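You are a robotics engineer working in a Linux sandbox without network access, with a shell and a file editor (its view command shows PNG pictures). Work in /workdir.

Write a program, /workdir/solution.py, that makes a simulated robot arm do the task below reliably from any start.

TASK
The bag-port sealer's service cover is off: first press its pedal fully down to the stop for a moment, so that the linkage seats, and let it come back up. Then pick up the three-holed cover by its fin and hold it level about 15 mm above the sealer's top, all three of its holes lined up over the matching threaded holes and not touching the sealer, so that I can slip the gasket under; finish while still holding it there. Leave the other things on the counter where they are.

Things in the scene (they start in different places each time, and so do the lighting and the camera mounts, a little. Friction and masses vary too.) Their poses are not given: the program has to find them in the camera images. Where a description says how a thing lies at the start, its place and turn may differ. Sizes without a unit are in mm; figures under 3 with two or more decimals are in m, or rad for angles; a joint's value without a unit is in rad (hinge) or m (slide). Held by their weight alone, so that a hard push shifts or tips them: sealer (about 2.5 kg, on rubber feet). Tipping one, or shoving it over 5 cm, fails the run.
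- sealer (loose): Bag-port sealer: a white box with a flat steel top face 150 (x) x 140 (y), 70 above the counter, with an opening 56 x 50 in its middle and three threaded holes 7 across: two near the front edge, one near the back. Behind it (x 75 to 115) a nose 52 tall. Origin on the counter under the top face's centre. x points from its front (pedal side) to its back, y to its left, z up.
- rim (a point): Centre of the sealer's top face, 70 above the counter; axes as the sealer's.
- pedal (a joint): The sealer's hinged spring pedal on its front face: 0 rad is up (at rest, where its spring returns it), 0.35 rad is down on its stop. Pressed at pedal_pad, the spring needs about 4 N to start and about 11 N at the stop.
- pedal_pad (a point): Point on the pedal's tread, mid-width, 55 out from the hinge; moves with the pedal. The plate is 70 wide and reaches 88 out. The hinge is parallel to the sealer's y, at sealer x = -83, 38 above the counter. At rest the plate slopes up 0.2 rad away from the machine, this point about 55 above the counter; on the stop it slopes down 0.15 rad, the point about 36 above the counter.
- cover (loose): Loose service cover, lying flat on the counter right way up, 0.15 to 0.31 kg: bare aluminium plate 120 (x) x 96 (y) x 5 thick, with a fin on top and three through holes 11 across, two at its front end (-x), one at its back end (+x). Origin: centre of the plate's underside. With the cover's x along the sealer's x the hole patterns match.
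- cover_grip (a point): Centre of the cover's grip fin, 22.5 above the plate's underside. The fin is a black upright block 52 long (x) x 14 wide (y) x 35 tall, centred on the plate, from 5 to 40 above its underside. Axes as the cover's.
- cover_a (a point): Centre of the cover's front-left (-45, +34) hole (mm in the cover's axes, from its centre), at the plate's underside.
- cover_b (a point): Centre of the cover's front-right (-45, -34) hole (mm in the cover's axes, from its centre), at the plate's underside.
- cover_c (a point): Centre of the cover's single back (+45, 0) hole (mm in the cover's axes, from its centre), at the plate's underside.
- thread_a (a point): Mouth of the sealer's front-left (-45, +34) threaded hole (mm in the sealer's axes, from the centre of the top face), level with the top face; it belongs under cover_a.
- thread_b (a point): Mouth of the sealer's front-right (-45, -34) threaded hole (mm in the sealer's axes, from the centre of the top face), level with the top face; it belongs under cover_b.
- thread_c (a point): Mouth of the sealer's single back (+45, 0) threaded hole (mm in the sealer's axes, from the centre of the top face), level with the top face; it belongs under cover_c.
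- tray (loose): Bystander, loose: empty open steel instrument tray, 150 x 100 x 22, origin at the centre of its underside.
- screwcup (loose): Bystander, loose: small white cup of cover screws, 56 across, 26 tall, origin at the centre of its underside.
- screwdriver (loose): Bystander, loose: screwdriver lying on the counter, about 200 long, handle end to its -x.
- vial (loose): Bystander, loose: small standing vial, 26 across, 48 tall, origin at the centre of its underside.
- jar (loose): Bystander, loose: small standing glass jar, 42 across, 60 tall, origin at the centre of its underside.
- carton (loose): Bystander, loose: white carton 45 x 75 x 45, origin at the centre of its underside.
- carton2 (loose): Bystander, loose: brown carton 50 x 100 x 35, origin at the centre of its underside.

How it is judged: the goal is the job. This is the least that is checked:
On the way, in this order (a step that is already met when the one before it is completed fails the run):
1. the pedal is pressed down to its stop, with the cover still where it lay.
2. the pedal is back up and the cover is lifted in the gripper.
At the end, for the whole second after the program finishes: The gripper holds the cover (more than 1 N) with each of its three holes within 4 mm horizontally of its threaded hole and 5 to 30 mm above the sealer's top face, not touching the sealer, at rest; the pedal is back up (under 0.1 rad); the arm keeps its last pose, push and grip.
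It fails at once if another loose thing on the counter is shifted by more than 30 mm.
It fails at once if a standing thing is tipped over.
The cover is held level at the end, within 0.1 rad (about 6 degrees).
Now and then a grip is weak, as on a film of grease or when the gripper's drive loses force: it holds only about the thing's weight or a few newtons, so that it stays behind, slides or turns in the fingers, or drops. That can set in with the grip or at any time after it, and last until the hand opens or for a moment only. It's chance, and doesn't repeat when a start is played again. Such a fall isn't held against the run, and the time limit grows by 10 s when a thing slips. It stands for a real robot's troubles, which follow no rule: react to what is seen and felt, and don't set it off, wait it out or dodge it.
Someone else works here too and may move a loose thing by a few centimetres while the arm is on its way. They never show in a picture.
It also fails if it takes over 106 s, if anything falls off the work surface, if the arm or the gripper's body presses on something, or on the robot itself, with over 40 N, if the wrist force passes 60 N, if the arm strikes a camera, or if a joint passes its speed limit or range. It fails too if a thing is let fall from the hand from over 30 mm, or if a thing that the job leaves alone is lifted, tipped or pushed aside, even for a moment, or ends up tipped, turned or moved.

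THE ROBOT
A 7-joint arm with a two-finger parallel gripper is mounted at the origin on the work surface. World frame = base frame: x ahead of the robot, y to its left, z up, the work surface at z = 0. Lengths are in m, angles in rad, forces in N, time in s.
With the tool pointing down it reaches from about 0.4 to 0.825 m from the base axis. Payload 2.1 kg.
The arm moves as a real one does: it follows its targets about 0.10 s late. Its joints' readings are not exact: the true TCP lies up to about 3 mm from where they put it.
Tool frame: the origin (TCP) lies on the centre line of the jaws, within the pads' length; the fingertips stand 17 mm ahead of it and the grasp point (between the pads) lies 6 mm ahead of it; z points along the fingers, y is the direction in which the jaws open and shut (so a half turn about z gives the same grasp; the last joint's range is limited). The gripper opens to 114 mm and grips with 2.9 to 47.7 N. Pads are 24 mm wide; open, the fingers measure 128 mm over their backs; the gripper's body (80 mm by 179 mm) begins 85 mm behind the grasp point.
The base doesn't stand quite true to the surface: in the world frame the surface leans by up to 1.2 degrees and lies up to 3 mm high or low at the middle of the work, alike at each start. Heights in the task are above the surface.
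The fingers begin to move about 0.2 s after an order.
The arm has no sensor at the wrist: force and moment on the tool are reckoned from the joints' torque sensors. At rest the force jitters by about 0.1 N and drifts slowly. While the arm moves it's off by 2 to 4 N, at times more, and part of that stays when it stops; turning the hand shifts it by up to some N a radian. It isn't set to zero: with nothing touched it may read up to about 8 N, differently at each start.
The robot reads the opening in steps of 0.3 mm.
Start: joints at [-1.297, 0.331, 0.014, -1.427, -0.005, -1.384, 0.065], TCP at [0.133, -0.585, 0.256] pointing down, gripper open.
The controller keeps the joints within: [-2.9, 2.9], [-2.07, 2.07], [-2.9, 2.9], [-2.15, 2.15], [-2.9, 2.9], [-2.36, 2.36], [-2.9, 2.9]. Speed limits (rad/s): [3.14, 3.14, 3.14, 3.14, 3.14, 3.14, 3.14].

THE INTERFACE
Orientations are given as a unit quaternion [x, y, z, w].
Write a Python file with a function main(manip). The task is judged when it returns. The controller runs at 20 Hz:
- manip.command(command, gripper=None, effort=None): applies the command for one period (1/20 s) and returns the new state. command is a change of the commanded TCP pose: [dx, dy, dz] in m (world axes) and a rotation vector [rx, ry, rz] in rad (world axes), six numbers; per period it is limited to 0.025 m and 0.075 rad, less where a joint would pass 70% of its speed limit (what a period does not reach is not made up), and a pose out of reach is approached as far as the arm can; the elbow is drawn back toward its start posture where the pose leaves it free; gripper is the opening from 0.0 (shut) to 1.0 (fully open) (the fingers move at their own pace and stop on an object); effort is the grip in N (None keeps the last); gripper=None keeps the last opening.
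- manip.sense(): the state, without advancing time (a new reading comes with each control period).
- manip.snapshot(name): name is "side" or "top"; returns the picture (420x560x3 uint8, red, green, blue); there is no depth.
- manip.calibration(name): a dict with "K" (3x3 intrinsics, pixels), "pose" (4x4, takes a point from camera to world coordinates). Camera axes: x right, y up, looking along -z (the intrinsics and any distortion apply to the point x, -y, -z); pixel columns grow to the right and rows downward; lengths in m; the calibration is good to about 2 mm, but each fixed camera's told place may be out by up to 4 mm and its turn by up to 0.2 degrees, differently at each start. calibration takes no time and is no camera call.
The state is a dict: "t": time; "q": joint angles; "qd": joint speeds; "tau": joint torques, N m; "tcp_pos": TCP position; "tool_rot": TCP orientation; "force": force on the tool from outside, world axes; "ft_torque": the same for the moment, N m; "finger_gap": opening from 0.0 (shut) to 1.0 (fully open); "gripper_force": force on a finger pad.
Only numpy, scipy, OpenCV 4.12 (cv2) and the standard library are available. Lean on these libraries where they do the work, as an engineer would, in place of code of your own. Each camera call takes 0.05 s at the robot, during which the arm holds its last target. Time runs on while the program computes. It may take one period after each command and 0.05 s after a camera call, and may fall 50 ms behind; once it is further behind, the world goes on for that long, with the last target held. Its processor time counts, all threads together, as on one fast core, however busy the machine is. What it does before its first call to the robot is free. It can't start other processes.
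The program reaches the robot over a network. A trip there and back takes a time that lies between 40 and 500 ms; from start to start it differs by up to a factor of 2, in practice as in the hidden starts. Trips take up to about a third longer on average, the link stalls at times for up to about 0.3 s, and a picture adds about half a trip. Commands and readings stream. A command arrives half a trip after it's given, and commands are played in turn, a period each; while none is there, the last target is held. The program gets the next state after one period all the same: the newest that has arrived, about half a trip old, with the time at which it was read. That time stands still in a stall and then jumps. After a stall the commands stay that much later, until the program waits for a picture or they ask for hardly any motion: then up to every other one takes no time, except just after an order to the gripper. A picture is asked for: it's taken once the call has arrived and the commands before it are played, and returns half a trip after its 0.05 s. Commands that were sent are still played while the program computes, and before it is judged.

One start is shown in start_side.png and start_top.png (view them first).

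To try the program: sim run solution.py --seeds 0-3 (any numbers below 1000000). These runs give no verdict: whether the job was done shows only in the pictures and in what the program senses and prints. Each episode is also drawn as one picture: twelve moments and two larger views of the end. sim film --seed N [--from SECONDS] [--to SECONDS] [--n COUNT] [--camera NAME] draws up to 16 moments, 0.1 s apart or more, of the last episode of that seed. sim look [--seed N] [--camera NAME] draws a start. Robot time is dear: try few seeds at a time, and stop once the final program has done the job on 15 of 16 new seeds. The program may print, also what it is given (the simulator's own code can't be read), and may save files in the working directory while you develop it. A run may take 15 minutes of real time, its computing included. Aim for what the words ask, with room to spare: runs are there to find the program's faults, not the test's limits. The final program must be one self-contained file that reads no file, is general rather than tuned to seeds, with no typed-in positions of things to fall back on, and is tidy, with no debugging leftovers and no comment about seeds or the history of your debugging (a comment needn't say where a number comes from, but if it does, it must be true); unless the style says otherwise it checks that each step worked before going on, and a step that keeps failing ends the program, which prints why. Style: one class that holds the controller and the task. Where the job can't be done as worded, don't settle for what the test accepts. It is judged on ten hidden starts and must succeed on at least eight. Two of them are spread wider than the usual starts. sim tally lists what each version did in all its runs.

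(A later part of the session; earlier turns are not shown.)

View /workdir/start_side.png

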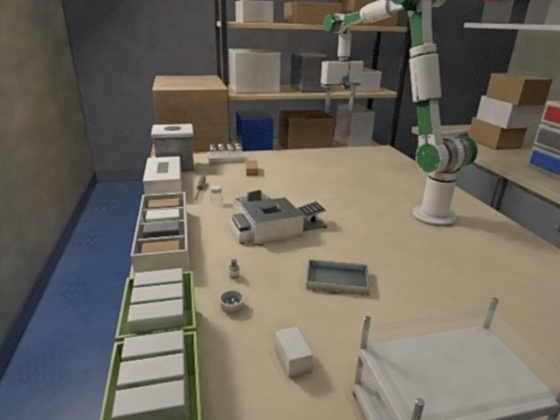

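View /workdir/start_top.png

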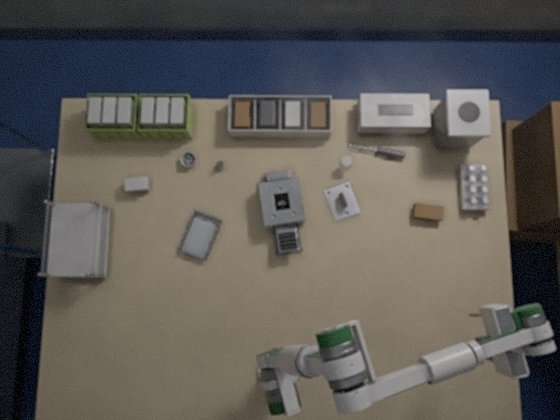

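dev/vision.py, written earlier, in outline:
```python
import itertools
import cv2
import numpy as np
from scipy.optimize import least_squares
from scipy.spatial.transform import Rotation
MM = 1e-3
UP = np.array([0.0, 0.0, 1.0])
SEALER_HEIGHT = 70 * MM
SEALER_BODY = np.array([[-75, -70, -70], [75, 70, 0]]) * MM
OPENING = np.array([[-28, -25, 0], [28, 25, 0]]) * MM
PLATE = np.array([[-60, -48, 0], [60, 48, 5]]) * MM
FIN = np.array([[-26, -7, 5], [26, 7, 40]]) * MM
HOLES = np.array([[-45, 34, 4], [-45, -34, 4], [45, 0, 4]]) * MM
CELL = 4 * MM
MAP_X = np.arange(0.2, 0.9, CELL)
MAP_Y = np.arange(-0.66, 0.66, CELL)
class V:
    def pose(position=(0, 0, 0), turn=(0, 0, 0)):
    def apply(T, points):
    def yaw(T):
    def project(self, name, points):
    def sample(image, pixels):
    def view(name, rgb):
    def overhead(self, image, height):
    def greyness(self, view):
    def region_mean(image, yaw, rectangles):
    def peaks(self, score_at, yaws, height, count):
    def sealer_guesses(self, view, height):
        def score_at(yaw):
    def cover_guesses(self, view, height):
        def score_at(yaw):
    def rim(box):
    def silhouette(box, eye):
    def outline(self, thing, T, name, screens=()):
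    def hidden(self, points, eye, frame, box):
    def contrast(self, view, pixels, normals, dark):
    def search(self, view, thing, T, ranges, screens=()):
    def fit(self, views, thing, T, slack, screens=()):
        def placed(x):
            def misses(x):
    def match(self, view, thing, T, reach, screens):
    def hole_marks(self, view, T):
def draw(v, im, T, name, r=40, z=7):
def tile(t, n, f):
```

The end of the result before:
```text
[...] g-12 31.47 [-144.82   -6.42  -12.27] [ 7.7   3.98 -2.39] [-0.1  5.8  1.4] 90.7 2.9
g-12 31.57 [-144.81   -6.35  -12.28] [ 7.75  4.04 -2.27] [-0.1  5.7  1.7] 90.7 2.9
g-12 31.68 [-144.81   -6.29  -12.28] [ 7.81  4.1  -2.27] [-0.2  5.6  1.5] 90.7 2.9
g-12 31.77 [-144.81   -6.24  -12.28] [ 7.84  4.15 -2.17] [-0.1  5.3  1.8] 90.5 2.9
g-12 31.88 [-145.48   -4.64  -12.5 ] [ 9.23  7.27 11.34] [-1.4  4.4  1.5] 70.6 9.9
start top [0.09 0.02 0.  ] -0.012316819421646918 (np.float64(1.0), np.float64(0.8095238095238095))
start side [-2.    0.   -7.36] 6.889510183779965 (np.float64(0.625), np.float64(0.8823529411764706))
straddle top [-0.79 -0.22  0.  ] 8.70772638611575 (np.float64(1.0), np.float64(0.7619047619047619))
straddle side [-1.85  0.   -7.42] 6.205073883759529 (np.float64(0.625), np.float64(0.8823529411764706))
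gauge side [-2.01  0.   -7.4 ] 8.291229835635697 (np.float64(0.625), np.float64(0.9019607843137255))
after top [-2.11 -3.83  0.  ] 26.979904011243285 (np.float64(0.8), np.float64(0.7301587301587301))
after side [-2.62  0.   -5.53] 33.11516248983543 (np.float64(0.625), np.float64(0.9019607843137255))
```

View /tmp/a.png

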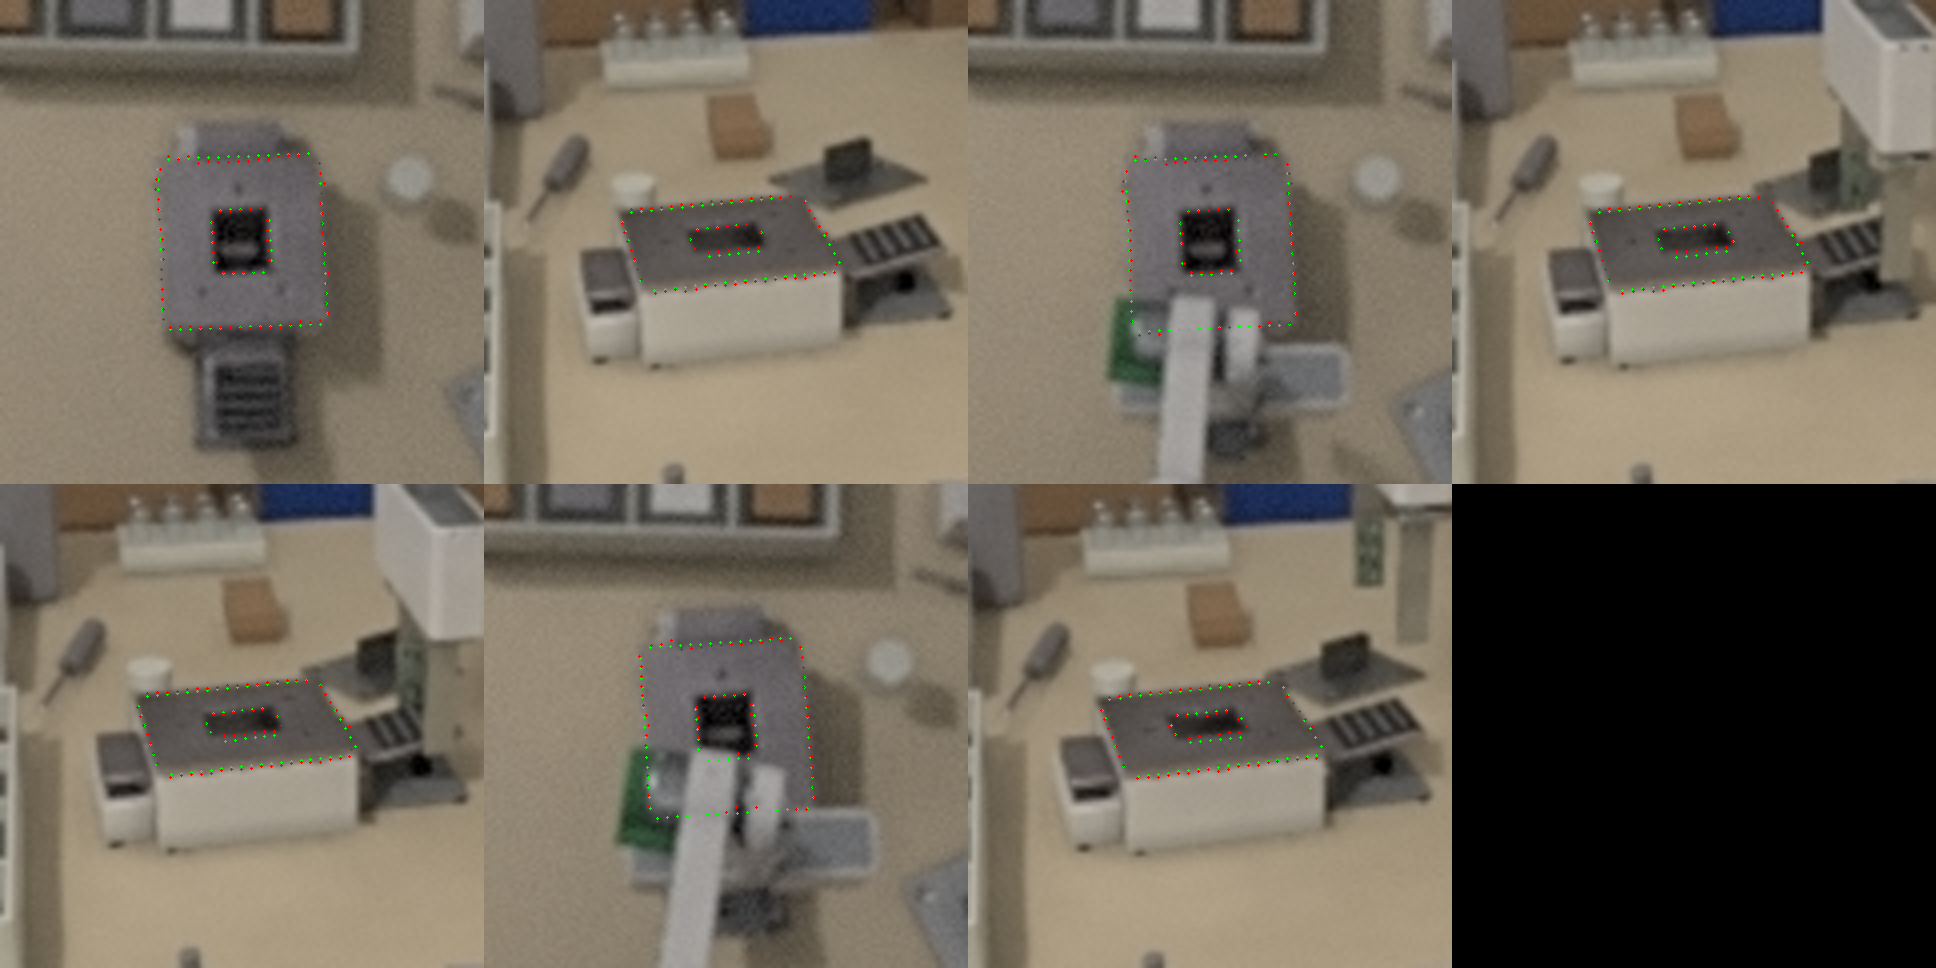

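```bash
cd /workdir; cat > dev/v4.py <<'E'
import pickle,numpy as np,cv2,sys,glob
np.set_printoptions(precision=4,suppress=True,linewidth=200)
cal,log,pics,S=pickle.load(open('data/p2.pkl','rb'))
for tag,p,q,s in log[:14]: print(round(s['t'],2),s['tcp_pos'],s['qd'].round(3))
print([(p[3]['t'],p[3]['tcp_pos']) for p in pics[:2]])
sys.path.insert(0,'dev');from vision import *
v=V();v.cameras=pickle.load(open('data/p1.pkl','rb'))[0];t=[]
for s in (27,6,24,35,11,18,26,31,3,2):
    im=cv2.imread(f'looks/top_{s}.png')[...,::-1];w=v.view('top',im)
    C,q=v.fit([w],'cover',v.cover_guesses(w,0)[0],[.01,.01,0,0,0,.1]);v.dbg=([],0)
    t.append(cv2.normalize(draw(v,im,C,'top',24,7),None,0,255,cv2.NORM_MINMAX))
tile(t,5,'/tmp/a.png')
E
python3 dev/v4.py
```

View /tmp/a.png

```text
0.0 [ 0.1359 -0.5825  0.2534] [ 0.     0.001  0.    -0.001  0.002 -0.002 -0.002]
0.0 [ 0.1359 -0.5825  0.2534] [ 0.     0.001  0.    -0.001  0.002 -0.002 -0.002]
0.0 [ 0.1359 -0.5825  0.2534] [ 0.     0.001  0.    -0.001  0.002 -0.002 -0.002]
0.04 [ 0.1359 -0.5825  0.2534] [ 0.006 -0.    -0.    -0.001 -0.003  0.     0.002]
0.08 [ 0.1361 -0.5824  0.2534] [ 0.007 -0.    -0.    -0.     0.001 -0.001 -0.001]
0.13 [ 0.1362 -0.5824  0.2534] [-0.001  0.    -0.002  0.    -0.011 -0.003 -0.001]
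1.82 [ 0.1361 -0.5824  0.2534] [-0.    -0.    -0.001 -0.     0.     0.002 -0.   ]
1.88 [ 0.1361 -0.5824  0.2534] [-0.001 -0.    -0.    -0.001  0.    -0.     0.   ]
1.92 [ 0.1361 -0.5824  0.2534] [ 0.001  0.001  0.     0.001  0.    -0.001  0.   ]
1.98 [ 0.1361 -0.5824  0.2534] [-0.001  0.002  0.001 -0.    -0.001  0.    -0.   ]
2.02 [ 0.1361 -0.5824  0.2534] [ 0.    -0.     0.001 -0.     0.    -0.    -0.   ]
2.05 [ 0.1361 -0.5824  0.2534] [0.    0.    0.001 0.001 0.    0.002 0.001]
2.1 [ 0.1361 -0.5824  0.2534] [-0.     0.    -0.    -0.    -0.002 -0.    -0.   ]
2.15 [ 0.1361 -0.5824  0.2534] [ 0.001 -0.     0.    -0.001 -0.     0.     0.001]
[(0.6917, array([ 0.1361, -0.5824,  0.2534])), (1.275, array([ 0.1361, -0.5824,  0.2534]))]
```

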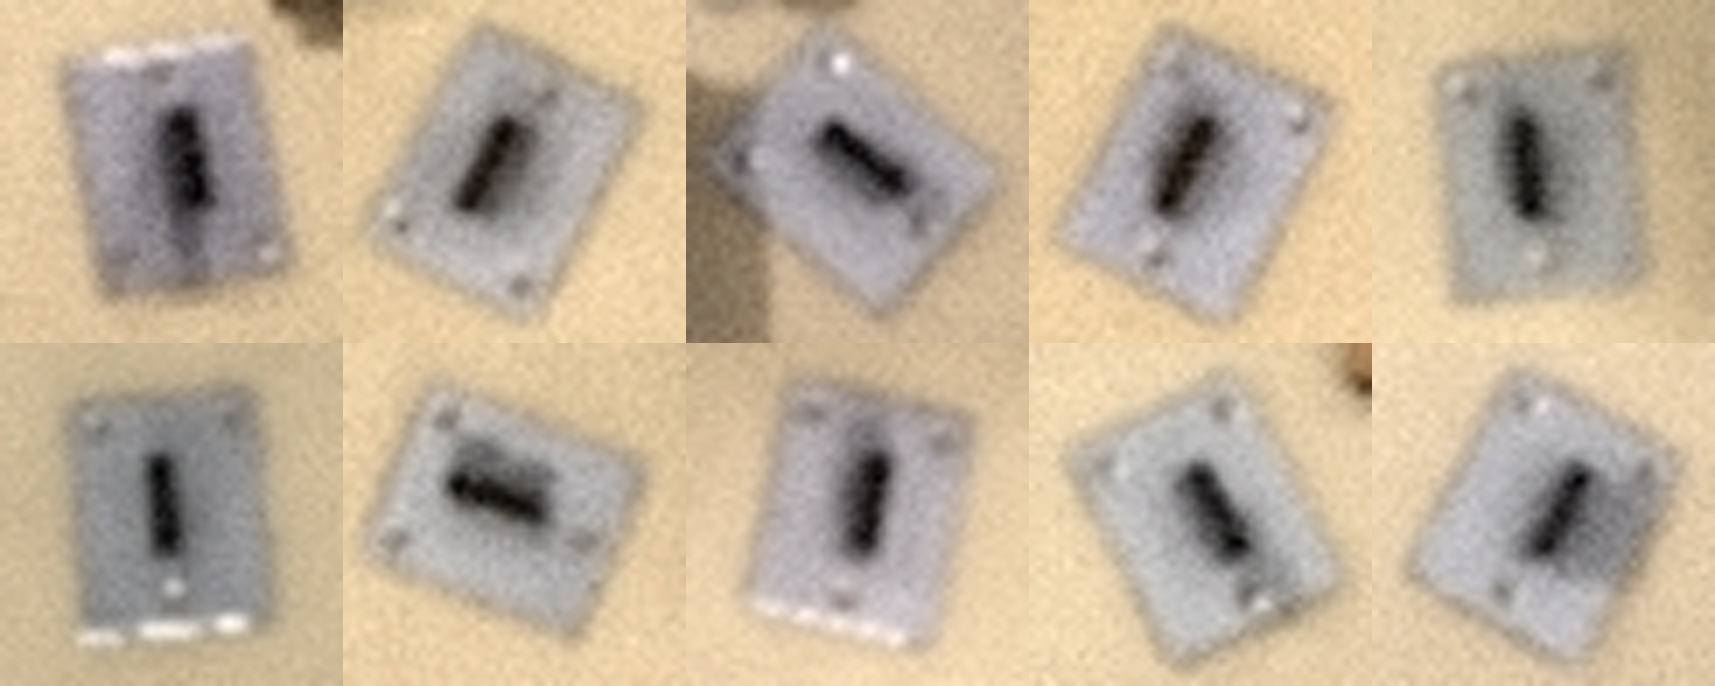

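```bash
cd /workdir; cat > solution.py <<'E'
"""Press the sealer's pedal, then hold its service cover lined up 15 mm above it.

Neither the cameras nor the arm are true enough for a 4 mm fit, so each direction is
measured against the sealer itself:
  * its place and turn come from the top camera;
  * its sideways position, which the side camera looks along, is felt by closing the
    jaws lightly on the pedal (the same jaws later centre the cover's fin);
  * the cover's position along the fin, its height and its pitch are read from the side
    camera, which sees the held cover and the sealer together.

Poses are 4x4 matrices. The sealer's is the centre of its top face, the cover's the centre
of its underside, and the hand's the point between the fingertips with z up the fingers.
"""
import itertools

import cv2
import numpy as np
from scipy.optimize import least_squares
from scipy.spatial.transform import Rotation

MM = 1e-3
UP = np.array([0.0, 0.0, 1.0])

# Robot
PERIOD = 0.05
TCP_TO_HAND = np.array([[1, 0, 0, 0], [0, -1, 0, 0], [0, 0, -1, 17 * MM], [0, 0, 0, 1]])
FULL_OPENING = 114 * MM
HAND_BODY = np.array([[-44, -93, 92], [44, 93, 400]]) * MM
NEAREST_REACH = 0.43
TRAVEL_HEIGHT = 0.15
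LIGHT_GRIP, FIRM_GRIP = 2.9, 45.0

# Things, as [low corner, high corner] in their own axes
SEALER_HEIGHT = 70 * MM
SEALER_BODY = np.array([[-75, -70, -70], [75, 70, 0]]) * MM
OPENING = np.array([[-28, -25, 0], [28, 25, 0]]) * MM
PLATE = np.array([[-60, -48, 0], [60, 48, 5]]) * MM
FIN = np.array([[-26, -7, 5], [26, 7, 40]]) * MM
HOLES = np.array([[-45, 34, 0], [-45, -34, 0], [45, 0, 0]]) * MM
FIN_WIDTH = 14 * MM

# The pedal where the fingers work on it (63 mm out from the hinge), in the sealer's axes
PEDAL_X, PEDAL_UP_Z, PEDAL_DOWN_Z = -146 * MM, -11 * MM, -34 * MM
PEDAL_WIDTH = 70 * MM

# Task
TIP_ABOVE_PLATE = 2.5 * MM
CARRY_GAP, FINAL_GAP = 35 * MM, 15 * MM
ALIGNED = 0.8 * MM

# Overhead map of the counter for the coarse search
CELL = 4 * MM
MAP_X = np.arange(0.2, 0.9, CELL)
MAP_Y = np.arange(-0.66, 0.66, CELL)


class CoverHolder:
    """Controller and task. A step that fails raises RuntimeError and is tried again."""

    def __init__(self, manip):
        self.manip = manip
        self.cameras = {name: manip.calibration(name) for name in ("top", "side")}
        self.state = manip.sense()
        self.goal = self.hand()
        self.poses = {}  # thing -> pose in the arm's frame
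        self.to_find = {"sealer", "cover"}
        self.references = {}  # thing -> (side view, pose in it) from when it was located
        self.top_shift = np.zeros(3)  # from the top camera's frame to the arm's
        self.sealer_level = SEALER_HEIGHT
        self.in_hand = None  # the cover's pose in the hand while it is held
        self.end_evidence = 0.0  # for the cover's front being where it is believed to be

    # ------------------------------------------------------------------ task

    def run(self):
        try:
            self.repeat(self.gauge_pedal, 4)
            self.repeat(self.press_pedal, 3)
            self.repeat(self.present_cover, 7)
            print("Done: the cover is held lined up over the sealer.")
        except RuntimeError as why:
            print(f"Giving up: {why}")

    def repeat(self, step, tries):
        for _ in range(tries):
            try:
                return step()
            except RuntimeError as why:
                print(f"{self.state['t']:.1f} s, {step.__name__}: {why}")
                last = why
        raise RuntimeError(f"{step.__name__} failed {tries} times, last because {last}")

    def gauge_pedal(self):
        """Close the jaws lightly on the pedal's sides to feel where the sealer's mid-plane is."""
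        self.survey()
        self.travel(self.at_pedal(PEDAL_UP_Z + 35 * MM), opening=FULL_OPENING, effort=LIGHT_GRIP)
        self.settle()
        self.follow_sealer(self.look("side"))
        if self.descend(self.at_pedal(PEDAL_UP_Z - 18 * MM), lead=14 * MM):
            self.to_find.add("sealer")
            raise RuntimeError("a finger landed on the pedal")
        self.settle()
        across = self.poses["sealer"][:3, 1]
        self.grip(PEDAL_WIDTH - 15 * MM, LIGHT_GRIP)
        for _ in range(3):
            # The first finger to touch pulls the hand toward the pedal's middle: go with it.
            pull = (self.hand() - self.goal)[:3, 3] @ across
            slack = max(self.gap() - PEDAL_WIDTH - 0.5 * MM, 0) / 2
            if abs(pull) + slack > 0.7 * MM:
                self.move(self.pose(across * (pull + np.sign(pull) * slack)) @ self.goal)
            view = self.look("side", pause=0.3)
            centred = abs(self.gap() - PEDAL_WIDTH) < 1.2 * MM
            if centred:
                break
        felt = self.hand()[:3, 3]
        self.step(opening=FULL_OPENING)
        self.hold(0.4)
        self.follow_sealer(view)
        offset = (felt - self.poses["sealer"][:3, 3]) @ across
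        if not centred or abs(offset) > 18 * MM:
            self.to_find.add("sealer")
            raise RuntimeError("the jaws did not close on the pedal's sides")
        self.top_shift += offset * across
        for T in self.poses.values():
            T[:3, 3] += offset * across

    def press_pedal(self):
        """Push the pedal until it stands still under far more than its spring's force."""
        self.survey()
        self.travel(self.at_pedal(PEDAL_UP_Z + 14 * MM))
        self.grip(0.0, FIRM_GRIP)
        if not self.descend(self.at_pedal(PEDAL_UP_Z - 15 * MM), lead=8 * MM):
            self.to_find.add("sealer")
            raise RuntimeError("the fingers missed the pedal")
        rest = self.hand()[2, 3]
        floor = self.at_pedal(PEDAL_DOWN_Z - 18 * MM)
        self.descend(floor, lead=8 * MM, force=9.0)
        resisted = self.descend(floor, lead=4 * MM, force=18.0)
        before = self.hand()[2, 3]
        self.hold(0.3)
        stop = self.hand()[2, 3]
        seated = resisted and before - stop < 1 * MM and rest - stop > 16 * MM

        self.move(self.raised(self.goal, rest - 4 * MM), speed=0.08)
        self.hold(0.7)
        followed = self.hand()[2, 3] > rest - 7 * MM and self.push() > 1.0
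        self.move(self.raised(self.goal, rest + 45 * MM))
        if not seated:
            raise RuntimeError("the pedal did not reach its stop")
        if not followed:
            raise RuntimeError("the pedal did not come back up")
        self.sealer_level = self.poses["sealer"][2, 3] = stop - PEDAL_DOWN_Z
        try:
            self.follow_sealer(self.look("side"))
        except RuntimeError as why:
            print(f"After the press, {why}")

    def present_cover(self):
        self.survey()
        if self.in_hand is None:
            self.pick_cover()
        self.line_up()

    def pick_cover(self):
        cover = self.poses["cover"]
        above = self.raised(cover, cover[2, 3] + 70 * MM)
        self.travel(above, opening=60 * MM, effort=FIRM_GRIP)
        self.settle()
        if "cover" in self.references:
            shift = self.shift_since_located("cover", self.look("side"))
            if shift is None or np.linalg.norm(shift[:3, 3]) > 6 * MM:
                self.to_find.add("cover")
                raise RuntimeError("the cover has been moved")
            del self.references["cover"]

        # Feel for the plate on both sides of the fin, then grip just above it.
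        self.to_find.add("cover")
        if self.descend(self.raised(cover, cover[2, 3] + 20 * MM), lead=18 * MM):
            raise RuntimeError("a finger landed on the fin")
        if not self.descend(self.raised(cover, cover[2, 3] - 15 * MM), lead=6 * MM):
            raise RuntimeError("the cover's plate is not under the fingers")
        plate_top = self.hand()[2, 3]
        self.move(self.raised(cover, plate_top + TIP_ABOVE_PLATE))
        self.hold(0.2)
        self.grip(0.0, FIRM_GRIP)
        if not self.holding() or self.state["gripper_force"] < FIRM_GRIP / 2:
            self.grip(60 * MM, FIRM_GRIP)
            if self.gap() < FIN_WIDTH:
                raise RuntimeError("the jaws do not open")
            raise RuntimeError("the jaws did not get a firm grip on the fin")
        self.to_find.remove("cover")
        self.in_hand = self.pose(UP * (plate_top - PLATE[1, 2] - self.hand()[2, 3]))

    def line_up(self):
        """Bring the cover over the sealer and correct until a picture shows it in place."""
        self.travel(self.hand_for_gap(CARRY_GAP), height=self.sealer_level + CARRY_GAP + 8 * MM)
        self.settle()
        expected = self.in_hand
        view = self.measure_in_hand()
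        slip = np.linalg.inv(expected) @ self.in_hand
        if slip[2, 3] < -9 * MM or abs(slip[0, 3]) > 16 * MM or self.angle(slip) > 0.06:
            self.set_down()
            raise RuntimeError("the cover sits badly in the fingers")
        self.end_evidence += self.front_evidence(view, self.to_side_frame() @ self.hand() @ self.in_hand)
        if self.end_evidence < 0:
            self.set_down()
            self.poses["cover"] = self.poses["cover"] @ self.pose(turn=UP * np.pi)
            self.end_evidence *= -1
            raise RuntimeError("the cover is the wrong way round")

        for _ in range(5):
            self.move(self.hand_for_gap(FINAL_GAP), speed=0.05)
            self.settle()
            earlier = self.in_hand
            self.measure_in_hand()
            if self.hole_distance(earlier, self.in_hand) > 2.5 * MM:
                self.set_down()
                raise RuntimeError("the cover is sliding in the fingers")
            if self.hole_distance(self.hand(), self.hand_for_gap(FINAL_GAP)) < ALIGNED:
                return
        raise RuntimeError("the cover does not settle over the holes")

    def set_down(self):
        """Lower the cover onto the sealer's top and let go, so that it can be gripped afresh."""
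        self.descend(self.hand_for_gap(-25 * MM), lead=7 * MM, force=8.0)
        self.goal_to_hand()
        held, self.in_hand = self.in_hand, None
        self.grip(60 * MM, FIRM_GRIP)
        cover = self.hand() @ held
        self.poses["cover"] = self.pose([*cover[:2, 3], self.sealer_level], UP * self.yaw(cover))

    def at_pedal(self, z):
        """Hand pose on the pedal's centre line; it leans outward if that is too near the base."""
        upright = self.poses["sealer"] @ self.pose((PEDAL_X, 0, z))
        lean = np.clip((NEAREST_REACH - np.hypot(*upright[:2, 3])) / 0.3, 0, 0.3)
        return upright @ self.pose(turn=(0, lean, 0))

    def hand_for_gap(self, gap):
        return self.poses["sealer"] @ self.pose(UP * gap) @ np.linalg.inv(self.in_hand)

    # ------------------------------------------------------- finding the things

    def survey(self):
        """Locate whatever is not known, with the arm out of the cameras' way."""
        if not self.to_find:
            return
        if self.poses:
            self.step_aside()
        frames = [self.manip.snapshot("top") for _ in range(2)]
        side = self.look("side")
        if "sealer" in self.to_find:
            self.locate_sealer(self.view("top", frames), side)
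        if "cover" in self.to_find:
            self.locate_cover(frames, side)

    def step_aside(self):
        taken = [self.bearing(self.poses[thing]) for thing in self.to_find if thing in self.poses]
        clear = [b for b in np.arange(-1.5, 1.51, 0.05) if all(abs(b - other) > 0.6 for other in taken)]
        bearing = min(clear, key=lambda b: abs(b - self.bearing(self.goal)))
        spot = self.pose(turn=UP * bearing) @ self.pose((0.47, 0, TRAVEL_HEIGHT))
        self.travel(spot @ self.pose(turn=UP * np.clip(self.twist(), -2.6, 2.6)))

    def locate_sealer(self, top, side):
        guess = self.sealer_guess(top)
        sealer, (_, outer) = self.fit(top, "sealer", guess, (0.01, 0.01, 0, 0, 0, 0.1))
        seen, (_, side_outer) = self.find_in_side(side, "sealer", sealer)
        if min(outer, side_outer) < 0.5:
            raise RuntimeError("the sealer is not to be seen")
        self.references["sealer"] = side, seen
        self.poses["sealer"] = self.pose(self.top_shift) @ sealer
        self.to_find.remove("sealer")

    def locate_cover(self, frames, side):
        top = self.view("top", frames)
        sealer = self.pose(-self.top_shift) @ self.poses["sealer"]
        screens = [(self.references["sealer"][1], SEALER_BODY + [[-5 * MM], [5 * MM]])]
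        options = [(guess, screens) for guess in self.cover_guesses(top)]
        if "cover" in self.poses:  # it may have been dropped on the sealer
            shifts = np.arange(-78, 79, 3) * MM
            turns = self.yaw(self.poses["cover"]) - self.yaw(sealer) + np.arange(-0.4, 0.41, 0.08)
            start = sealer @ self.pose(turn=UP * turns.mean())
            options.append((self.search(top, "cover", start, (shifts, shifts, 0, 0, 0, turns - turns.mean())), []))
        rated = []
        for guess, screens in options:
            cover, (fin, plate) = self.fit(top, "cover", guess, (0.01, 0.01, 0, 0, 0, 0.1))
            seen, (side_fin, side_plate) = self.find_in_side(side, "cover", cover, screens)
            rated.append((plate + side_fin + (fin + side_plate) / 2, side_fin, cover, seen))
        rating, side_fin, cover, seen = max(rated, key=lambda option: option[0])
        if rating < 1.6:
            raise RuntimeError("the cover is not to be seen lying flat")

        evidence = self.front_evidence(top, cover)
        while abs(evidence) < 2.5 and len(frames) < 5:
            frames.append(self.manip.snapshot("top"))
            evidence = self.front_evidence(self.view("top", frames), cover)
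        half_turn = self.pose(turn=UP * np.pi * (evidence < 0))
        self.end_evidence = abs(evidence)
        self.poses["cover"] = self.pose(self.top_shift) @ cover @ half_turn
        self.references.pop("cover", None)
        if side_fin > 0.6:
            self.references["cover"] = side, seen @ half_turn
        self.to_find.remove("cover")

    def find_in_side(self, side, thing, T, screens=()):
        """The pose at which the side camera, with its own error, shows a thing known to be at T."""
        right, up = self.cameras["side"]["pose"][:3, :2].T @ T[:3, :3]
        steps = np.arange(-18, 19, 2) * MM
        shifts = [np.r_[a * right + b * up, 0, 0, 0] for a in steps for b in steps]
        T = self.best_shift(side, thing, T, np.array(shifts), screens)
        return self.fit(side, thing, T, (0.004, 0.004, 0.004, 0.01, 0.01, 0.005), screens)

    def shift_since_located(self, thing, side):
        """How a thing has slid and turned on the counter, in its own axes; None if it is gone."""
        reference, seen = self.references[thing]
        screens = self.hand_screens(with_cover=True)
        if thing == "cover" and seen[2, 3] < SEALER_HEIGHT / 2:
            screens.append((self.references["sealer"][1], SEALER_BODY + [[-5 * MM], [5 * MM]]))
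        slack = (0.005, 0.005, 0, 0, 0, 0.03)
        # Fitting the same edges in both pictures cancels whatever the model gets wrong.
        then, matched_then = self.fit(reference, thing, seen, slack, screens)
        now, matched_now = self.fit(side, thing, then, slack, screens)
        telling = 0 if thing == "cover" else 1
        if matched_now[telling] < 0.7 * matched_then[telling]:
            return None
        return np.linalg.inv(then) @ now

    def follow_sealer(self, side):
        """Take up a slight shift of the sealer; after a large one it must be located again."""
        shift = self.shift_since_located("sealer", side)
        moved = np.inf if shift is None else self.hole_distance(shift, np.eye(4))
        if moved > 5 * MM:
            self.to_find.add("sealer")
            raise RuntimeError("the sealer has been moved")
        if moved > 1.2 * MM:
            if self.in_hand is not None:
                self.to_find.add("sealer")
                raise RuntimeError("the sealer has shifted")
            self.poses["sealer"] = self.poses["sealer"] @ shift
            self.references["sealer"] = side, self.references["sealer"][1] @ shift

    def measure_in_hand(self):
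        """Measure the three ways the cover can vary between the jaws: along, up and pitch."""
        side = self.look("side")
        self.check_grip()
        hand = self.to_side_frame() @ self.hand()
        screens = self.hand_screens(with_cover=False)
        ranges = (np.arange(-24, 25, 2) * MM, 0, np.arange(-26, 13, 2) * MM, 0, np.arange(-0.5, 0.51, 0.05), 0)
        cover = self.search(side, "cover", hand @ self.in_hand, ranges, screens)
        cover, (fin, plate) = self.fit(side, "cover", cover, (0.005, 0, 0.005, 0, 0.05, 0), screens)
        if fin < 0.5:
            self.set_down()
            self.to_find.add("cover")
            raise RuntimeError("the cover cannot be made out in the fingers")
        self.in_hand = np.linalg.inv(hand) @ cover
        self.follow_sealer(side)
        return side

    def to_side_frame(self):
        """Takes a pose near the sealer from the arm's frame to where the side camera shows it."""
        return self.references["sealer"][1] @ np.linalg.inv(self.poses["sealer"])

    def hand_screens(self, with_cover):
        """Boxes that move with the hand and may block the side camera's view."""
        hand = self.to_side_frame() @ self.hand()
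        half = self.gap() / 2 + 14 * MM
        screens = [(hand, HAND_BODY), (hand, np.array([[-17 * MM, -half, -3 * MM], [17 * MM, half, 0.1]]))]
        if with_cover and self.in_hand is not None:
            screens += [(hand @ self.in_hand, box + [[-5 * MM], [5 * MM]]) for box in (PLATE, FIN)]
        return screens

    def front_evidence(self, view, cover):
        """Log ratio of how clearly the holes show as posed, against a half turn of the cover."""
        angles = np.arange(12) * np.pi / 6
        ring = np.c_[np.cos(angles), np.sin(angles), 0 * angles]
        pattern = np.vstack([ring * 2.5 * MM, ring * 10.5 * MM]) + UP * 4.5 * MM
        spots = np.array([HOLES, -HOLES])
        pixels = self.project(view["name"], self.apply(cover, spots[:, :, None] + pattern))
        tones = self.sample(view["tones"], pixels)
        inside = tones[:, :, :12] - np.median(tones[:, :, 12:], axis=2, keepdims=True)
        marks = np.log(np.sqrt((inside[..., 0] ** 2).mean(2) + inside[..., 1].mean(2) ** 2) + 1)
        if view["name"] == "side":  # the fingers and the fin hide the far holes
            marks = marks[:, [0, 2]] if False else np.array([marks[0, [0, 2]], marks[1, [1, 2]]])
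        return marks[0].sum() - marks[1].sum()

    # ------------------------------------------- coarse search in the top view

    def sealer_guess(self, top):
        """A grey square with a dark opening, a grey nose and a dark-treaded pedal."""
        grey, light = (self.overhead(image, self.sealer_level) for image in self.grey_and_light(top))
        face = [(1, -72, 72, -67, 67), (-1, -33, 33, -30, 30)]
        beside = [(1, -75, 90, 78, 92), (1, -75, 90, -92, -78), (1, -130, -85, 55, 85), (1, -130, -85, -85, -55)]
        pedal_and_nose = [(1, -168, -90, -33, 33), (1, 80, 110, -40, 40)]

        def score(yaw):
            face_light = self.area_mean(light, yaw, face)
            opening = face_light - self.area_mean(light, yaw, [(1, -26, 26, -23, 23)])
            tread = face_light - self.area_mean(light, yaw, [(1, -160, -110, -27, 27)])
            return (self.area_mean(grey, yaw, face) - self.area_mean(grey, yaw, beside) + np.clip(opening, -1, 0.6)
                    + (self.area_mean(grey, yaw, pedal_and_nose) + np.clip(tread, -1, 0.4)) / 2)

        return self.peaks(score, np.radians(np.arange(-90, 91, 6)), self.sealer_level, 1)[0]

    def cover_guesses(self, top):
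        """Grey rectangles of the plate's size with a dark bar in the middle."""
        grey, light = self.grey_and_light(top)
        fin_light = self.overhead(light, 30 * MM)
        grey, light = (self.overhead(image, PLATE[1, 2]) for image in (grey, light))
        face = [(1, -57, 57, -45, 45), (-1, -34, 34, -18, 18)]
        around = [(1, -74, 74, -62, 62), (-1, -63, 63, -51, 51)]
        sealer_x, sealer_y = self.poses["sealer"][:2, 3]
        on_sealer = np.hypot(MAP_X[:, None] - sealer_x, MAP_Y - sealer_y) < 0.1

        def score(yaw):
            fin = self.area_mean(light, yaw, face) - self.area_mean(fin_light, yaw, [(1, -24, 24, -6, 6)])
            return (self.area_mean(grey, yaw, face) - self.area_mean(grey, yaw, around)
                    + 1.5 * np.clip(fin, -1, 0.5) - 2 * on_sealer)

        return self.peaks(score, np.radians(np.arange(-90, 90, 6)), 0.0, 3)

    def grey_and_light(self, top):
        """Greyness (0 on the tan counter, sunlit or shaded, 1 on metal) and log brightness."""
        light, tan = top["tones"].transpose(2, 0, 1)
        tan = tan / (light + 10)
        grey = 1.7 - 2 * tan / np.median(self.overhead(tan, 0))
        return np.clip(grey, 0, 1), np.log(light + 10)

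    def overhead(self, image, height):
        x, y = np.meshgrid(MAP_X, MAP_Y, indexing="ij")
        return self.sample(image, self.project("top", np.dstack([x, y, np.full_like(x, height)])))

    @staticmethod
    def area_mean(image, yaw, rectangles):
        """Mean round every map cell over turned rectangles (sign, x0, x1, y0, y1), in mm."""
        cell = CELL / MM
        extents = np.abs(rectangles)
        n = int(np.hypot(extents[:, 1:3].max(1), extents[:, 3:].max(1)).max() / cell) + 1
        u, v = np.mgrid[-n:n + 1, -n:n + 1] * cell
        x, y = np.cos(yaw) * u + np.sin(yaw) * v, np.cos(yaw) * v - np.sin(yaw) * u
        kernel = sum(sign * np.clip(np.minimum(x - x0, x1 - x) / cell + 0.5, 0, 1)
                     * np.clip(np.minimum(y - y0, y1 - y) / cell + 0.5, 0, 1)
                     for sign, x0, x1, y0, y1 in rectangles)
        return cv2.filter2D(image, -1, (kernel / kernel.sum()).astype(np.float32))

    def peaks(self, score, yaws, height, count):
        scores = np.array([score(yaw) for yaw in yaws], np.float32)
        best = scores.max(0)
        found = []
        for _ in range(count):
            i, j = np.unravel_index(best.argmax(), best.shape)
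            found.append(self.pose((MAP_X[i], MAP_Y[j], height), UP * yaws[scores[:, i, j].argmax()]))
            cv2.circle(best, (int(j), int(i)), int(40 * MM / CELL), float(best.min()), -1)
        return found

    # ------------------------------------------------------------- edge fitting

    def look(self, name, pause=0.0):
        self.hold(pause)
        picture = self.manip.snapshot(name)
        self.state = self.manip.sense()
        return self.view(name, [picture])

    @staticmethod
    def view(name, frames):
        """Brightness and tan-ness (red minus blue) of the mean picture, and their slopes."""
        rgb = np.mean(frames, axis=0, dtype=np.float32)
        tones = np.dstack([rgb.mean(2), rgb[..., 0] - rgb[..., 2]])
        smooth = cv2.GaussianBlur(tones, (0, 0), 0.6)
        slopes = np.dstack([cv2.Sobel(smooth, -1, dx, 1 - dx, ksize=1, scale=0.5) for dx in (1, 0)])
        return {"name": name, "tones": tones, "slopes": slopes}

    def search(self, view, thing, T, ranges, screens=()):
        """The best pose on a grid of shifts (x, y, z and three turns) in the thing's own axes."""
        shifts = np.stack(np.meshgrid(*ranges), axis=-1).reshape(-1, 6)
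        return self.best_shift(view, thing, T, shifts, screens)

    def best_shift(self, view, thing, T, shifts, screens):
        points, normals, dark = self.outline(thing, T, view["name"], screens)
        turned = points @ Rotation.from_rotvec(shifts[:, 3:]).as_matrix().transpose(0, 2, 1)
        pixels = self.project(view["name"], self.apply(T, turned + shifts[:, None, :3]))
        contrast = self.contrast(view, pixels, normals, dark)
        score = np.where(dark, 2 * contrast / (contrast + 12), contrast / (contrast + 5)).sum(1)
        best = shifts[score.argmax()]
        return T @ self.pose(best[:3], best[3:])

    def fit(self, view, thing, T, slack, screens=()):
        """Pull a thing's outline onto the picture's edges.

        slack is how far the pose may be out (x, y, z and three turns; 0 keeps one fixed).
        Returns the pose and the shares of its dark and of its other edges that were found.
        """
        slack = np.array(slack, float)
        free = np.flatnonzero(slack)

        def placed(x):
            shift = np.zeros(6)
            shift[free] = x * slack[free]
            return T @ self.pose(shift[:3], shift[3:])

        def misses(x):
            return ((self.project(view["name"], self.apply(placed(x), points)) - edges) * normals).sum(1)

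        x = np.zeros(len(free))
        for reach in (2.5, 1.5, 1.5):
            points, normals, dark = self.outline(thing, placed(x), view["name"], screens)
            pixels = self.project(view["name"], self.apply(placed(x), points))
            edges, weights = self.nearest_edges(view, pixels, normals, dark, reach)
            x = least_squares(lambda x: np.r_[misses(x) * weights / 0.35, x], x,
                              loss="soft_l1", xtol=1e-3, ftol=1e-4).x
        found = (np.abs(misses(x)) < 0.9) & (weights > 0.3)
        return placed(x), [found[kind].sum() / max(kind.sum(), 4) for kind in (dark, ~dark)]

    def nearest_edges(self, view, pixels, normals, dark, reach):
        offsets = np.arange(-reach, reach + 0.01, 0.125)
        contrast = self.contrast(view, pixels + offsets[:, None, None] * normals, normals, dark)
        crests = np.zeros_like(contrast)
        crests[1:-1] = contrast[1:-1] * (contrast[1:-1] >= np.maximum(contrast[:-2], contrast[2:]))
        best = (crests * np.exp(-0.5 * (offsets[:, None] / reach) ** 2)).argmax(0)
        strength = crests[best, np.arange(len(best))]
        return pixels + offsets[best, None] * normals, strength / (strength + 8)

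    def contrast(self, view, pixels, normals, dark):
        """Slope across the edges; at a dark part's edge only brightening outward counts."""
        along = normals[:, ::-1] * (0.7, -0.7)
        slopes = (self.sample(view["slopes"], pixels + along) + self.sample(view["slopes"], pixels - along)) / 2
        across = slopes[..., :2] * normals[:, :1] + slopes[..., 2:] * normals[:, 1:]
        return np.where(dark, np.maximum(across[..., 0], 0), np.linalg.norm(across, axis=-1))

    def outline(self, thing, T, name, screens):
        """Points on a thing's visible edges, their outward picture normals, and which bound dark parts."""
        eye = self.cameras[name]["pose"][:3, 3]
        if thing == "sealer":
            parts = [(self.rim(SEALER_BODY), False), (self.rim(OPENING), True)]
        else:
            own_eye = self.apply(np.linalg.inv(T), eye)
            # The thin plate's two edges blur into one where its side wall faces the camera.
            plate = [line - (np.cross(line[1] - line[0], UP) @ (own_eye - line[0]) > 0) * UP * PLATE[1, 2] / 2
                     for line in self.rim(PLATE)]
            parts = [(plate, False), (self.silhouette(FIN, own_eye), True)]
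        rows = []
        for lines, dark in parts:
            for a, b in lines:
                start, end, middle = self.project(name, self.apply(T, [a, b, np.mean(lines, axis=(0, 1))]))
                length = np.linalg.norm(end - start)
                count = int((length - 1) / 2.5)
                for k in range(count):
                    normal = (end - start)[::-1] * (1, -1) / length
                    share = 0.5 + (k - (count - 1) / 2) * 2.5 / length
                    rows.append([*(a + share * (b - a)), *(normal * np.sign(normal @ (start - middle))), dark])
        rows = np.array(rows)
        points, dark = self.apply(T, rows[:, :3]), rows[:, 5] > 0
        hidden = np.zeros(len(rows), bool)
        if thing == "cover":
            hidden = ~dark & self.blocked(points, eye, T, FIN + [[-4 * MM], [4 * MM]])
        for frame, box in screens:
            hidden |= self.blocked(points, eye, frame, box)
        if hidden.all():
            hidden[:] = False
        return rows[~hidden, :3], rows[~hidden, 3:5], dark[~hidden]

    @staticmethod
    def rim(box):
        (x0, y0, _), (x1, y1, z) = box
        corners = np.array([[x0, y0, z], [x1, y0, z], [x1, y1, z], [x0, y1, z]])
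        return np.stack([corners, np.roll(corners, -1, axis=0)], axis=1)

    @staticmethod
    def silhouette(box, eye):
        facing = np.array([eye < box[0], eye > box[1]])
        lines = []
        for along, i, j in itertools.product(range(3), range(2), range(2)):
            a, b = (along + 1) % 3, (along + 2) % 3
            if facing[i, a] != facing[j, b]:
                line = box.copy()
                line[:, a], line[:, b] = box[i, a], box[j, b]
                lines.append(line)
        return lines

    def blocked(self, points, eye, frame, box):
        """Which of the points' lines of sight pass through a box."""
        inverse = np.linalg.inv(frame)
        start = self.apply(inverse, points)
        shares = (box[:, None] - start) / (self.apply(inverse, eye) - start)
        enter, leave = shares.min(0).max(1), shares.max(0).min(1)
        return (enter < leave) & (leave > 0)

    def project(self, name, points):
        K, T = self.cameras[name]["K"], self.cameras[name]["pose"]
        rays = (points - T[:3, 3]) @ T[:3, :3] * (1, -1, -1)
        return rays[..., :2] / rays[..., 2:] * (K[0, 0], K[1, 1]) + K[:2, 2]

    @staticmethod
    def sample(image, pixels):
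        grid = pixels.reshape(-1, pixels.shape[-2], 2).astype(np.float32)
        values = cv2.remap(image, grid, None, cv2.INTER_CUBIC, borderMode=cv2.BORDER_REPLICATE)
        return values.reshape(pixels.shape[:-1] + image.shape[2:])

    # --------------------------------------------------------------- controller

    def hand(self):
        tcp = self.pose(self.state["tcp_pos"], Rotation.from_quat(self.state["tool_rot"]).as_rotvec())
        return tcp @ TCP_TO_HAND

    def gap(self):
        return self.state["finger_gap"] * FULL_OPENING

    def push(self):
        """Force on the fingertips of the empty hand; unlike the wrist's, it has no offset."""
        return 2 * self.state["gripper_force"]

    def holding(self):
        return abs(self.gap() - FIN_WIDTH) < 2.5 * MM

    def check_grip(self):
        if self.in_hand is None:
            return
        if self.holding():
            self.poses["cover"] = self.hand() @ self.in_hand
        else:
            self.in_hand = None
            self.to_find.add("cover")
            raise RuntimeError("the cover slipped out of the fingers")

    def step(self, goal=None, opening=None, effort=None):
        """One control period toward a hand pose."""
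        goal = self.goal if goal is None else goal
        old, new = (T @ np.linalg.inv(TCP_TO_HAND) for T in (self.goal, goal))
        change = np.r_[new[:3, 3] - old[:3, 3], Rotation.from_matrix(new[:3, :3] @ old[:3, :3].T).as_rotvec()]
        gripper = None if opening is None else opening / FULL_OPENING
        self.state = self.manip.command(change, gripper=gripper, effort=effort)
        self.goal = goal
        self.check_grip()

    def hold(self, seconds):
        for _ in range(round(seconds / PERIOD)):
            self.step()

    def wait_until_still(self, reading, tolerance, begun):
        """Hold until begun() is true (or surely overdue) and reading() has stopped changing."""
        history = []
        for count in range(round(4 / PERIOD)):
            self.step()
            history.append((self.state["t"], reading()))
            older = [value for t, value in history if t <= self.state["t"] - 0.15]
            if older and (begun() or count * PERIOD > 1.5) and np.abs(older[-1] - history[-1][1]).max() < tolerance:
                return

    def grip(self, opening, effort):
        before = self.gap()
        self.step(opening=opening, effort=effort)
        self.wait_until_still(self.gap, 0.4 * MM, lambda: abs(self.gap() - before) > 2 * MM)

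    def settle(self):
        """Wait for the arm, and make up for whatever part of the commands was cut short."""
        target = self.goal
        for _ in range(3):
            self.wait_until_still(lambda: self.apply(self.hand(), HOLES), 0.3 * MM,
                                  lambda: self.hole_distance(self.hand(), self.goal) < 0.7 * MM)
            if self.hole_distance(self.hand(), target) < 0.7 * MM:
                return
            self.goal = self.hand()
            self.move(target)
        if self.hole_distance(self.hand(), target) > 3 * MM:
            raise RuntimeError("the arm cannot reach its target")

    def goal_to_hand(self):
        """Take off the load that the arm is pushing with."""
        self.move(self.raised(self.goal, self.hand()[2, 3]))

    def move(self, target, speed=0.35, opening=None, effort=None):
        """A smooth move round the base, turning the hand the way its last joint allows."""
        start, end = self.polar(self.goal), self.polar(target)
        start[3] = self.twist()
        nearest = start[3] + self.wrap(end[3] - start[3])
        if abs(nearest) < np.pi + 0.2:
            end[3] = nearest
        change = end - start
        distance = np.linalg.norm([change[0] * max(start[1], end[1]), change[1], change[2]])
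        turn = max(abs(change[0] + change[3]), abs(change[3]), np.linalg.norm(change[4:]))
        seconds = max(1.5 * distance / speed, np.sqrt(6 * distance / 1.2), 1.5 * turn / 1.3, np.sqrt(6 * turn / 4), 0.15)
        for share in np.linspace(0, 1, int(seconds / PERIOD) + 2)[1:]:
            bearing, radius, z, twist, *tilt = start + change * share ** 2 * (3 - 2 * share)
            place = (radius * np.cos(bearing), radius * np.sin(bearing), z)
            self.step(self.pose(place, UP * (bearing + twist)) @ self.pose(turn=tilt), opening, effort)

    def travel(self, target, height=TRAVEL_HEIGHT, opening=None, effort=None):
        """Up, across above everything on the counter, and down to the target."""
        near = np.linalg.norm((target - self.goal)[:2, 3]) < 15 * MM and self.angle(target @ np.linalg.inv(self.goal)) < 0.2
        if not near:
            if self.goal[2, 3] < height - 10 * MM:
                self.move(self.raised(self.goal, height))
            self.move(self.raised(target, max(height, target[2, 3])), opening=opening, effort=effort)
        self.move(target, opening=opening, effort=effort)

    def descend(self, floor, lead, force=1.0):
        """Go straight down to floor's height; True if a push of this force stops it first.

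        The target never runs more than lead ahead of the last reading, which bounds the
        force however late the readings are.
        """
        unloaded = self.state["force"][2]
        for _ in range(round(12 / PERIOD)):
            wrist = self.state["force"][2] - unloaded
            if wrist > force + 6 or (self.push() if self.in_hand is None else wrist) > force:
                return True
            z = self.hand()[2, 3]
            if z < floor[2, 3] + 1.5 * MM:
                return False
            wanted = max(z - lead, floor[2, 3], self.goal[2, 3] - lead / 8)
            self.step(self.raised(self.goal, min(wanted, self.goal[2, 3])))
        raise RuntimeError("the arm is held up on its way down")

    def twist(self):
        """The hand's yaw relative to its bearing, unwrapped to agree with the last joint."""
        joint = -self.state["q"][6]
        return joint + self.wrap(self.polar(self.goal)[3] - joint)

    # ----------------------------------------------------------------- geometry

    def polar(self, T):
        """Bearing from the base, radius, height, yaw relative to the bearing, and tilt."""
        bearing, yaw = self.bearing(T), self.yaw(T)
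        tilt = Rotation.from_matrix(self.pose(turn=-UP * yaw)[:3, :3] @ T[:3, :3]).as_rotvec()
        return np.r_[bearing, np.hypot(*T[:2, 3]), T[2, 3], self.wrap(yaw - bearing), tilt]

    def hole_distance(self, A, B):
        """How far apart two poses put the hole pattern, at worst."""
        return np.linalg.norm(self.apply(A, HOLES) - self.apply(B, HOLES), axis=1).max()

    @staticmethod
    def pose(position=(0, 0, 0), turn=(0, 0, 0)):
        T = np.eye(4)
        T[:3, :3] = Rotation.from_rotvec(turn).as_matrix()
        T[:3, 3] = position
        return T

    @staticmethod
    def raised(T, z):
        T = T.copy()
        T[2, 3] = z
        return T

    @staticmethod
    def apply(T, points):
        return np.asarray(points) @ T[:3, :3].T + T[:3, 3]

    @staticmethod
    def yaw(T):
        return np.arctan2(T[1, 0], T[0, 0])

    @staticmethod
    def bearing(T):
        return np.arctan2(T[1, 3], T[0, 3])

    @staticmethod
    def angle(T):
        return Rotation.from_matrix(T[:3, :3]).magnitude()

    @staticmethod
    def wrap(angle):
        return (angle + np.pi) % (2 * np.pi) - np.pi


def main(manip):
    CoverHolder(manip).run()
E
cat > dev/tail.py <<'E'

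# ---- development harness: logging, optional fault injection and an independent check of the result
import pickle, time
np.set_printoptions(precision=2, suppress=True, linewidth=200)
class Rec:
    def __init__(s, m): s.m=m; s.log=[]; s.pics=[]; s.c=None; s.hook=None
    def calibration(s,n): return s.m.calibration(n)
    def sense(s): return s.m.sense()
    def command(s,c,gripper=None,effort=None):
        if s.hook: gripper,effort=s.hook(gripper,effort)
        st=s.m.command(c,gripper=gripper,effort=effort); s.log.append((s.c.goal.copy(),st)); return st
    def snapshot(s,n):
        im=s.m.snapshot(n); c=s.c
        s.pics.append(dict(name=n,im=im,state=s.m.sense(),poses={k:v.copy() for k,v in c.poses.items()},in_hand=c.in_hand,seen={k:v[1] for k,v in c.references.items()})); return im
class Dev(CoverHolder):
    def six(s,T): return np.r_[T[:3,3]*1e3,Rotation.from_matrix(T[:3,:3]).as_rotvec()*1e3].round(1)
    def p(s,*a): print(f"  [{s.state['t']:.1f}]",*a)
    def shift_since_located(s,t,side):
        r=super().shift_since_located(t,side); s.p('shift',t,None if r is None else s.six(r)); return r
    def gauge_pedal(s):
        super().gauge_pedal(); s.p('gauged',s.top_shift*1e3,'sealer',s.six(s.poses['sealer']),'side-top',s.six(np.linalg.inv(s.poses['sealer'])@s.references['sealer'][1]))
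    def press_pedal(s):
        super().press_pedal(); s.p('pressed; level',round(s.sealer_level*1e3,1))
    def pick_cover(s):
        s.p('pick',s.six(s.poses['cover']),'twist',round(s.polar(s.poses['cover'])[3],2)); super().pick_cover(); s.p('picked',s.six(s.in_hand),'z',round(s.hand()[2,3]*1e3,1))
    def measure_in_hand(s):
        r=super().measure_in_hand(); s.p('in hand',s.six(s.in_hand),'q',np.array(s.q)); return r
    def fit(s,view,thing,*a,**k):
        r=super().fit(view,thing,*a,**k)
        if thing=='cover': s.q=r[1]
        return r
    def front_evidence(s,v,c):
        r=super().front_evidence(v,c); s.p('front',v['name'],round(float(r),2)); return r
def main(manip):
    m=Rec(manip); c=Dev(m); m.c=c
    if FAULT: m.hook=FAULT(c)
    try:
        c.run(); print('  finished at',round(c.state['t'],1)); n=len(m.pics); end=c.hand()
        if CHECK and c.in_hand is not None:
            m.hook=None
            c.descend(c.hand_for_gap(-25*MM),lead=4*MM,force=5.); print('  CHECK gap to contact',round((end-c.hand())[2,3]*1e3,1))
            c.goal_to_hand(); c.hold(.5); print('  CHECK hand drift',c.six(np.linalg.inv(end)@c.hand())); c.in_hand=None; c.grip(50*MM,10.)
            c.to_find={'sealer'}; c.move(c.raised(c.goal,.16)); c.step_aside()
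            for i in range(3): m.snapshot('top')
            m.snapshot('side')
    finally:
        pickle.dump((c.cameras,m.log,m.pics),open(f"/workdir/data/r_{c.cameras['top']['pose'][0,3]*1e5:.0f}_{TAG}.pkl",'wb'))
        print('  file',f"r_{c.cameras['top']['pose'][0,3]*1e5:.0f}_{TAG}")
E
cat > dev/mk.sh <<'E'
#!/bin/bash
# mk.sh TAG CHECK [fault file]
cd /workdir; { cat solution.py; echo "TAG='$1'; CHECK=$2; FAULT=None"; [ -n "$3" ] && cat $3; cat dev/tail.py; } > dev/run.py
E
chmod +x dev/mk.sh; sed -i 's/marks = marks\[:, \[0, 2\]\] if False else np.array/marks = np.array/' solution.py
cat > dev/off1.py <<'E'
import sys,pickle,glob,numpy as np,time;sys.path.insert(0,'.')
from solution import *
class M:
    def __init__(s,cal,ims,st): s.cal,s.ims,s.st=cal,ims,st;s.i=0
    def calibration(s,n): return s.cal[n]
    def sense(s): return s.st
    def snapshot(s,n): s.i+=1; return s.ims[n][s.i%len(s.ims[n])]
for f in glob.glob('data/p0*'):
    c=CoverHolder(M(*pickle.load(open(f,'rb'))));t=time.process_time();c.survey();print(c.poses,c.end_evidence,c.references.keys(),time.process_time()-t)
E
OMP_NUM_THREADS=1 python3 dev/off1.py
```

```text
{'sealer': array([[ 0.94309439,  0.33252514,  0.        ,  0.60127785],
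       [-0.33252514,  0.94309439,  0.        ,  0.06540406],
       [ 0.        ,  0.        ,  1.        ,  0.07      ],
       [ 0.        ,  0.        ,  0.        ,  1.        ]]), 'cover': array([[-0.62702813, -0.77899662,  0.        ,  0.52456922],
       [ 0.77899662, -0.62702813,  0.        , -0.3698261 ],
       [ 0.        ,  0.        ,  1.        ,  0.        ],
       [ 0.        ,  0.        ,  0.        ,  1.        ]])} 6.2301316 dict_keys(['sealer', 'cover']) 1.2295028700000001
{'sealer': array([[ 0.95221334, -0.30543372,  0.        ,  0.55352872],
       [ 0.30543372,  0.95221334,  0.        ,  0.14221513],
       [ 0.        ,  0.        ,  1.        ,  0.07      ],
       [ 0.        ,  0.        ,  0.        ,  1.        ]]), 'cover': array([[-0.6162709 ,  0.78753424,  0.        ,  0.49384671],
       [-0.78753424, -0.6162709 ,  0.        , -0.26705158],
       [ 0.        ,  0.        ,  1.        ,  0.        ],
       [ 0.        ,  0.        ,  0.        ,  1.        ]])} 6.277863 dict_keys(['sealer', 'cover']) 1.12337926
```

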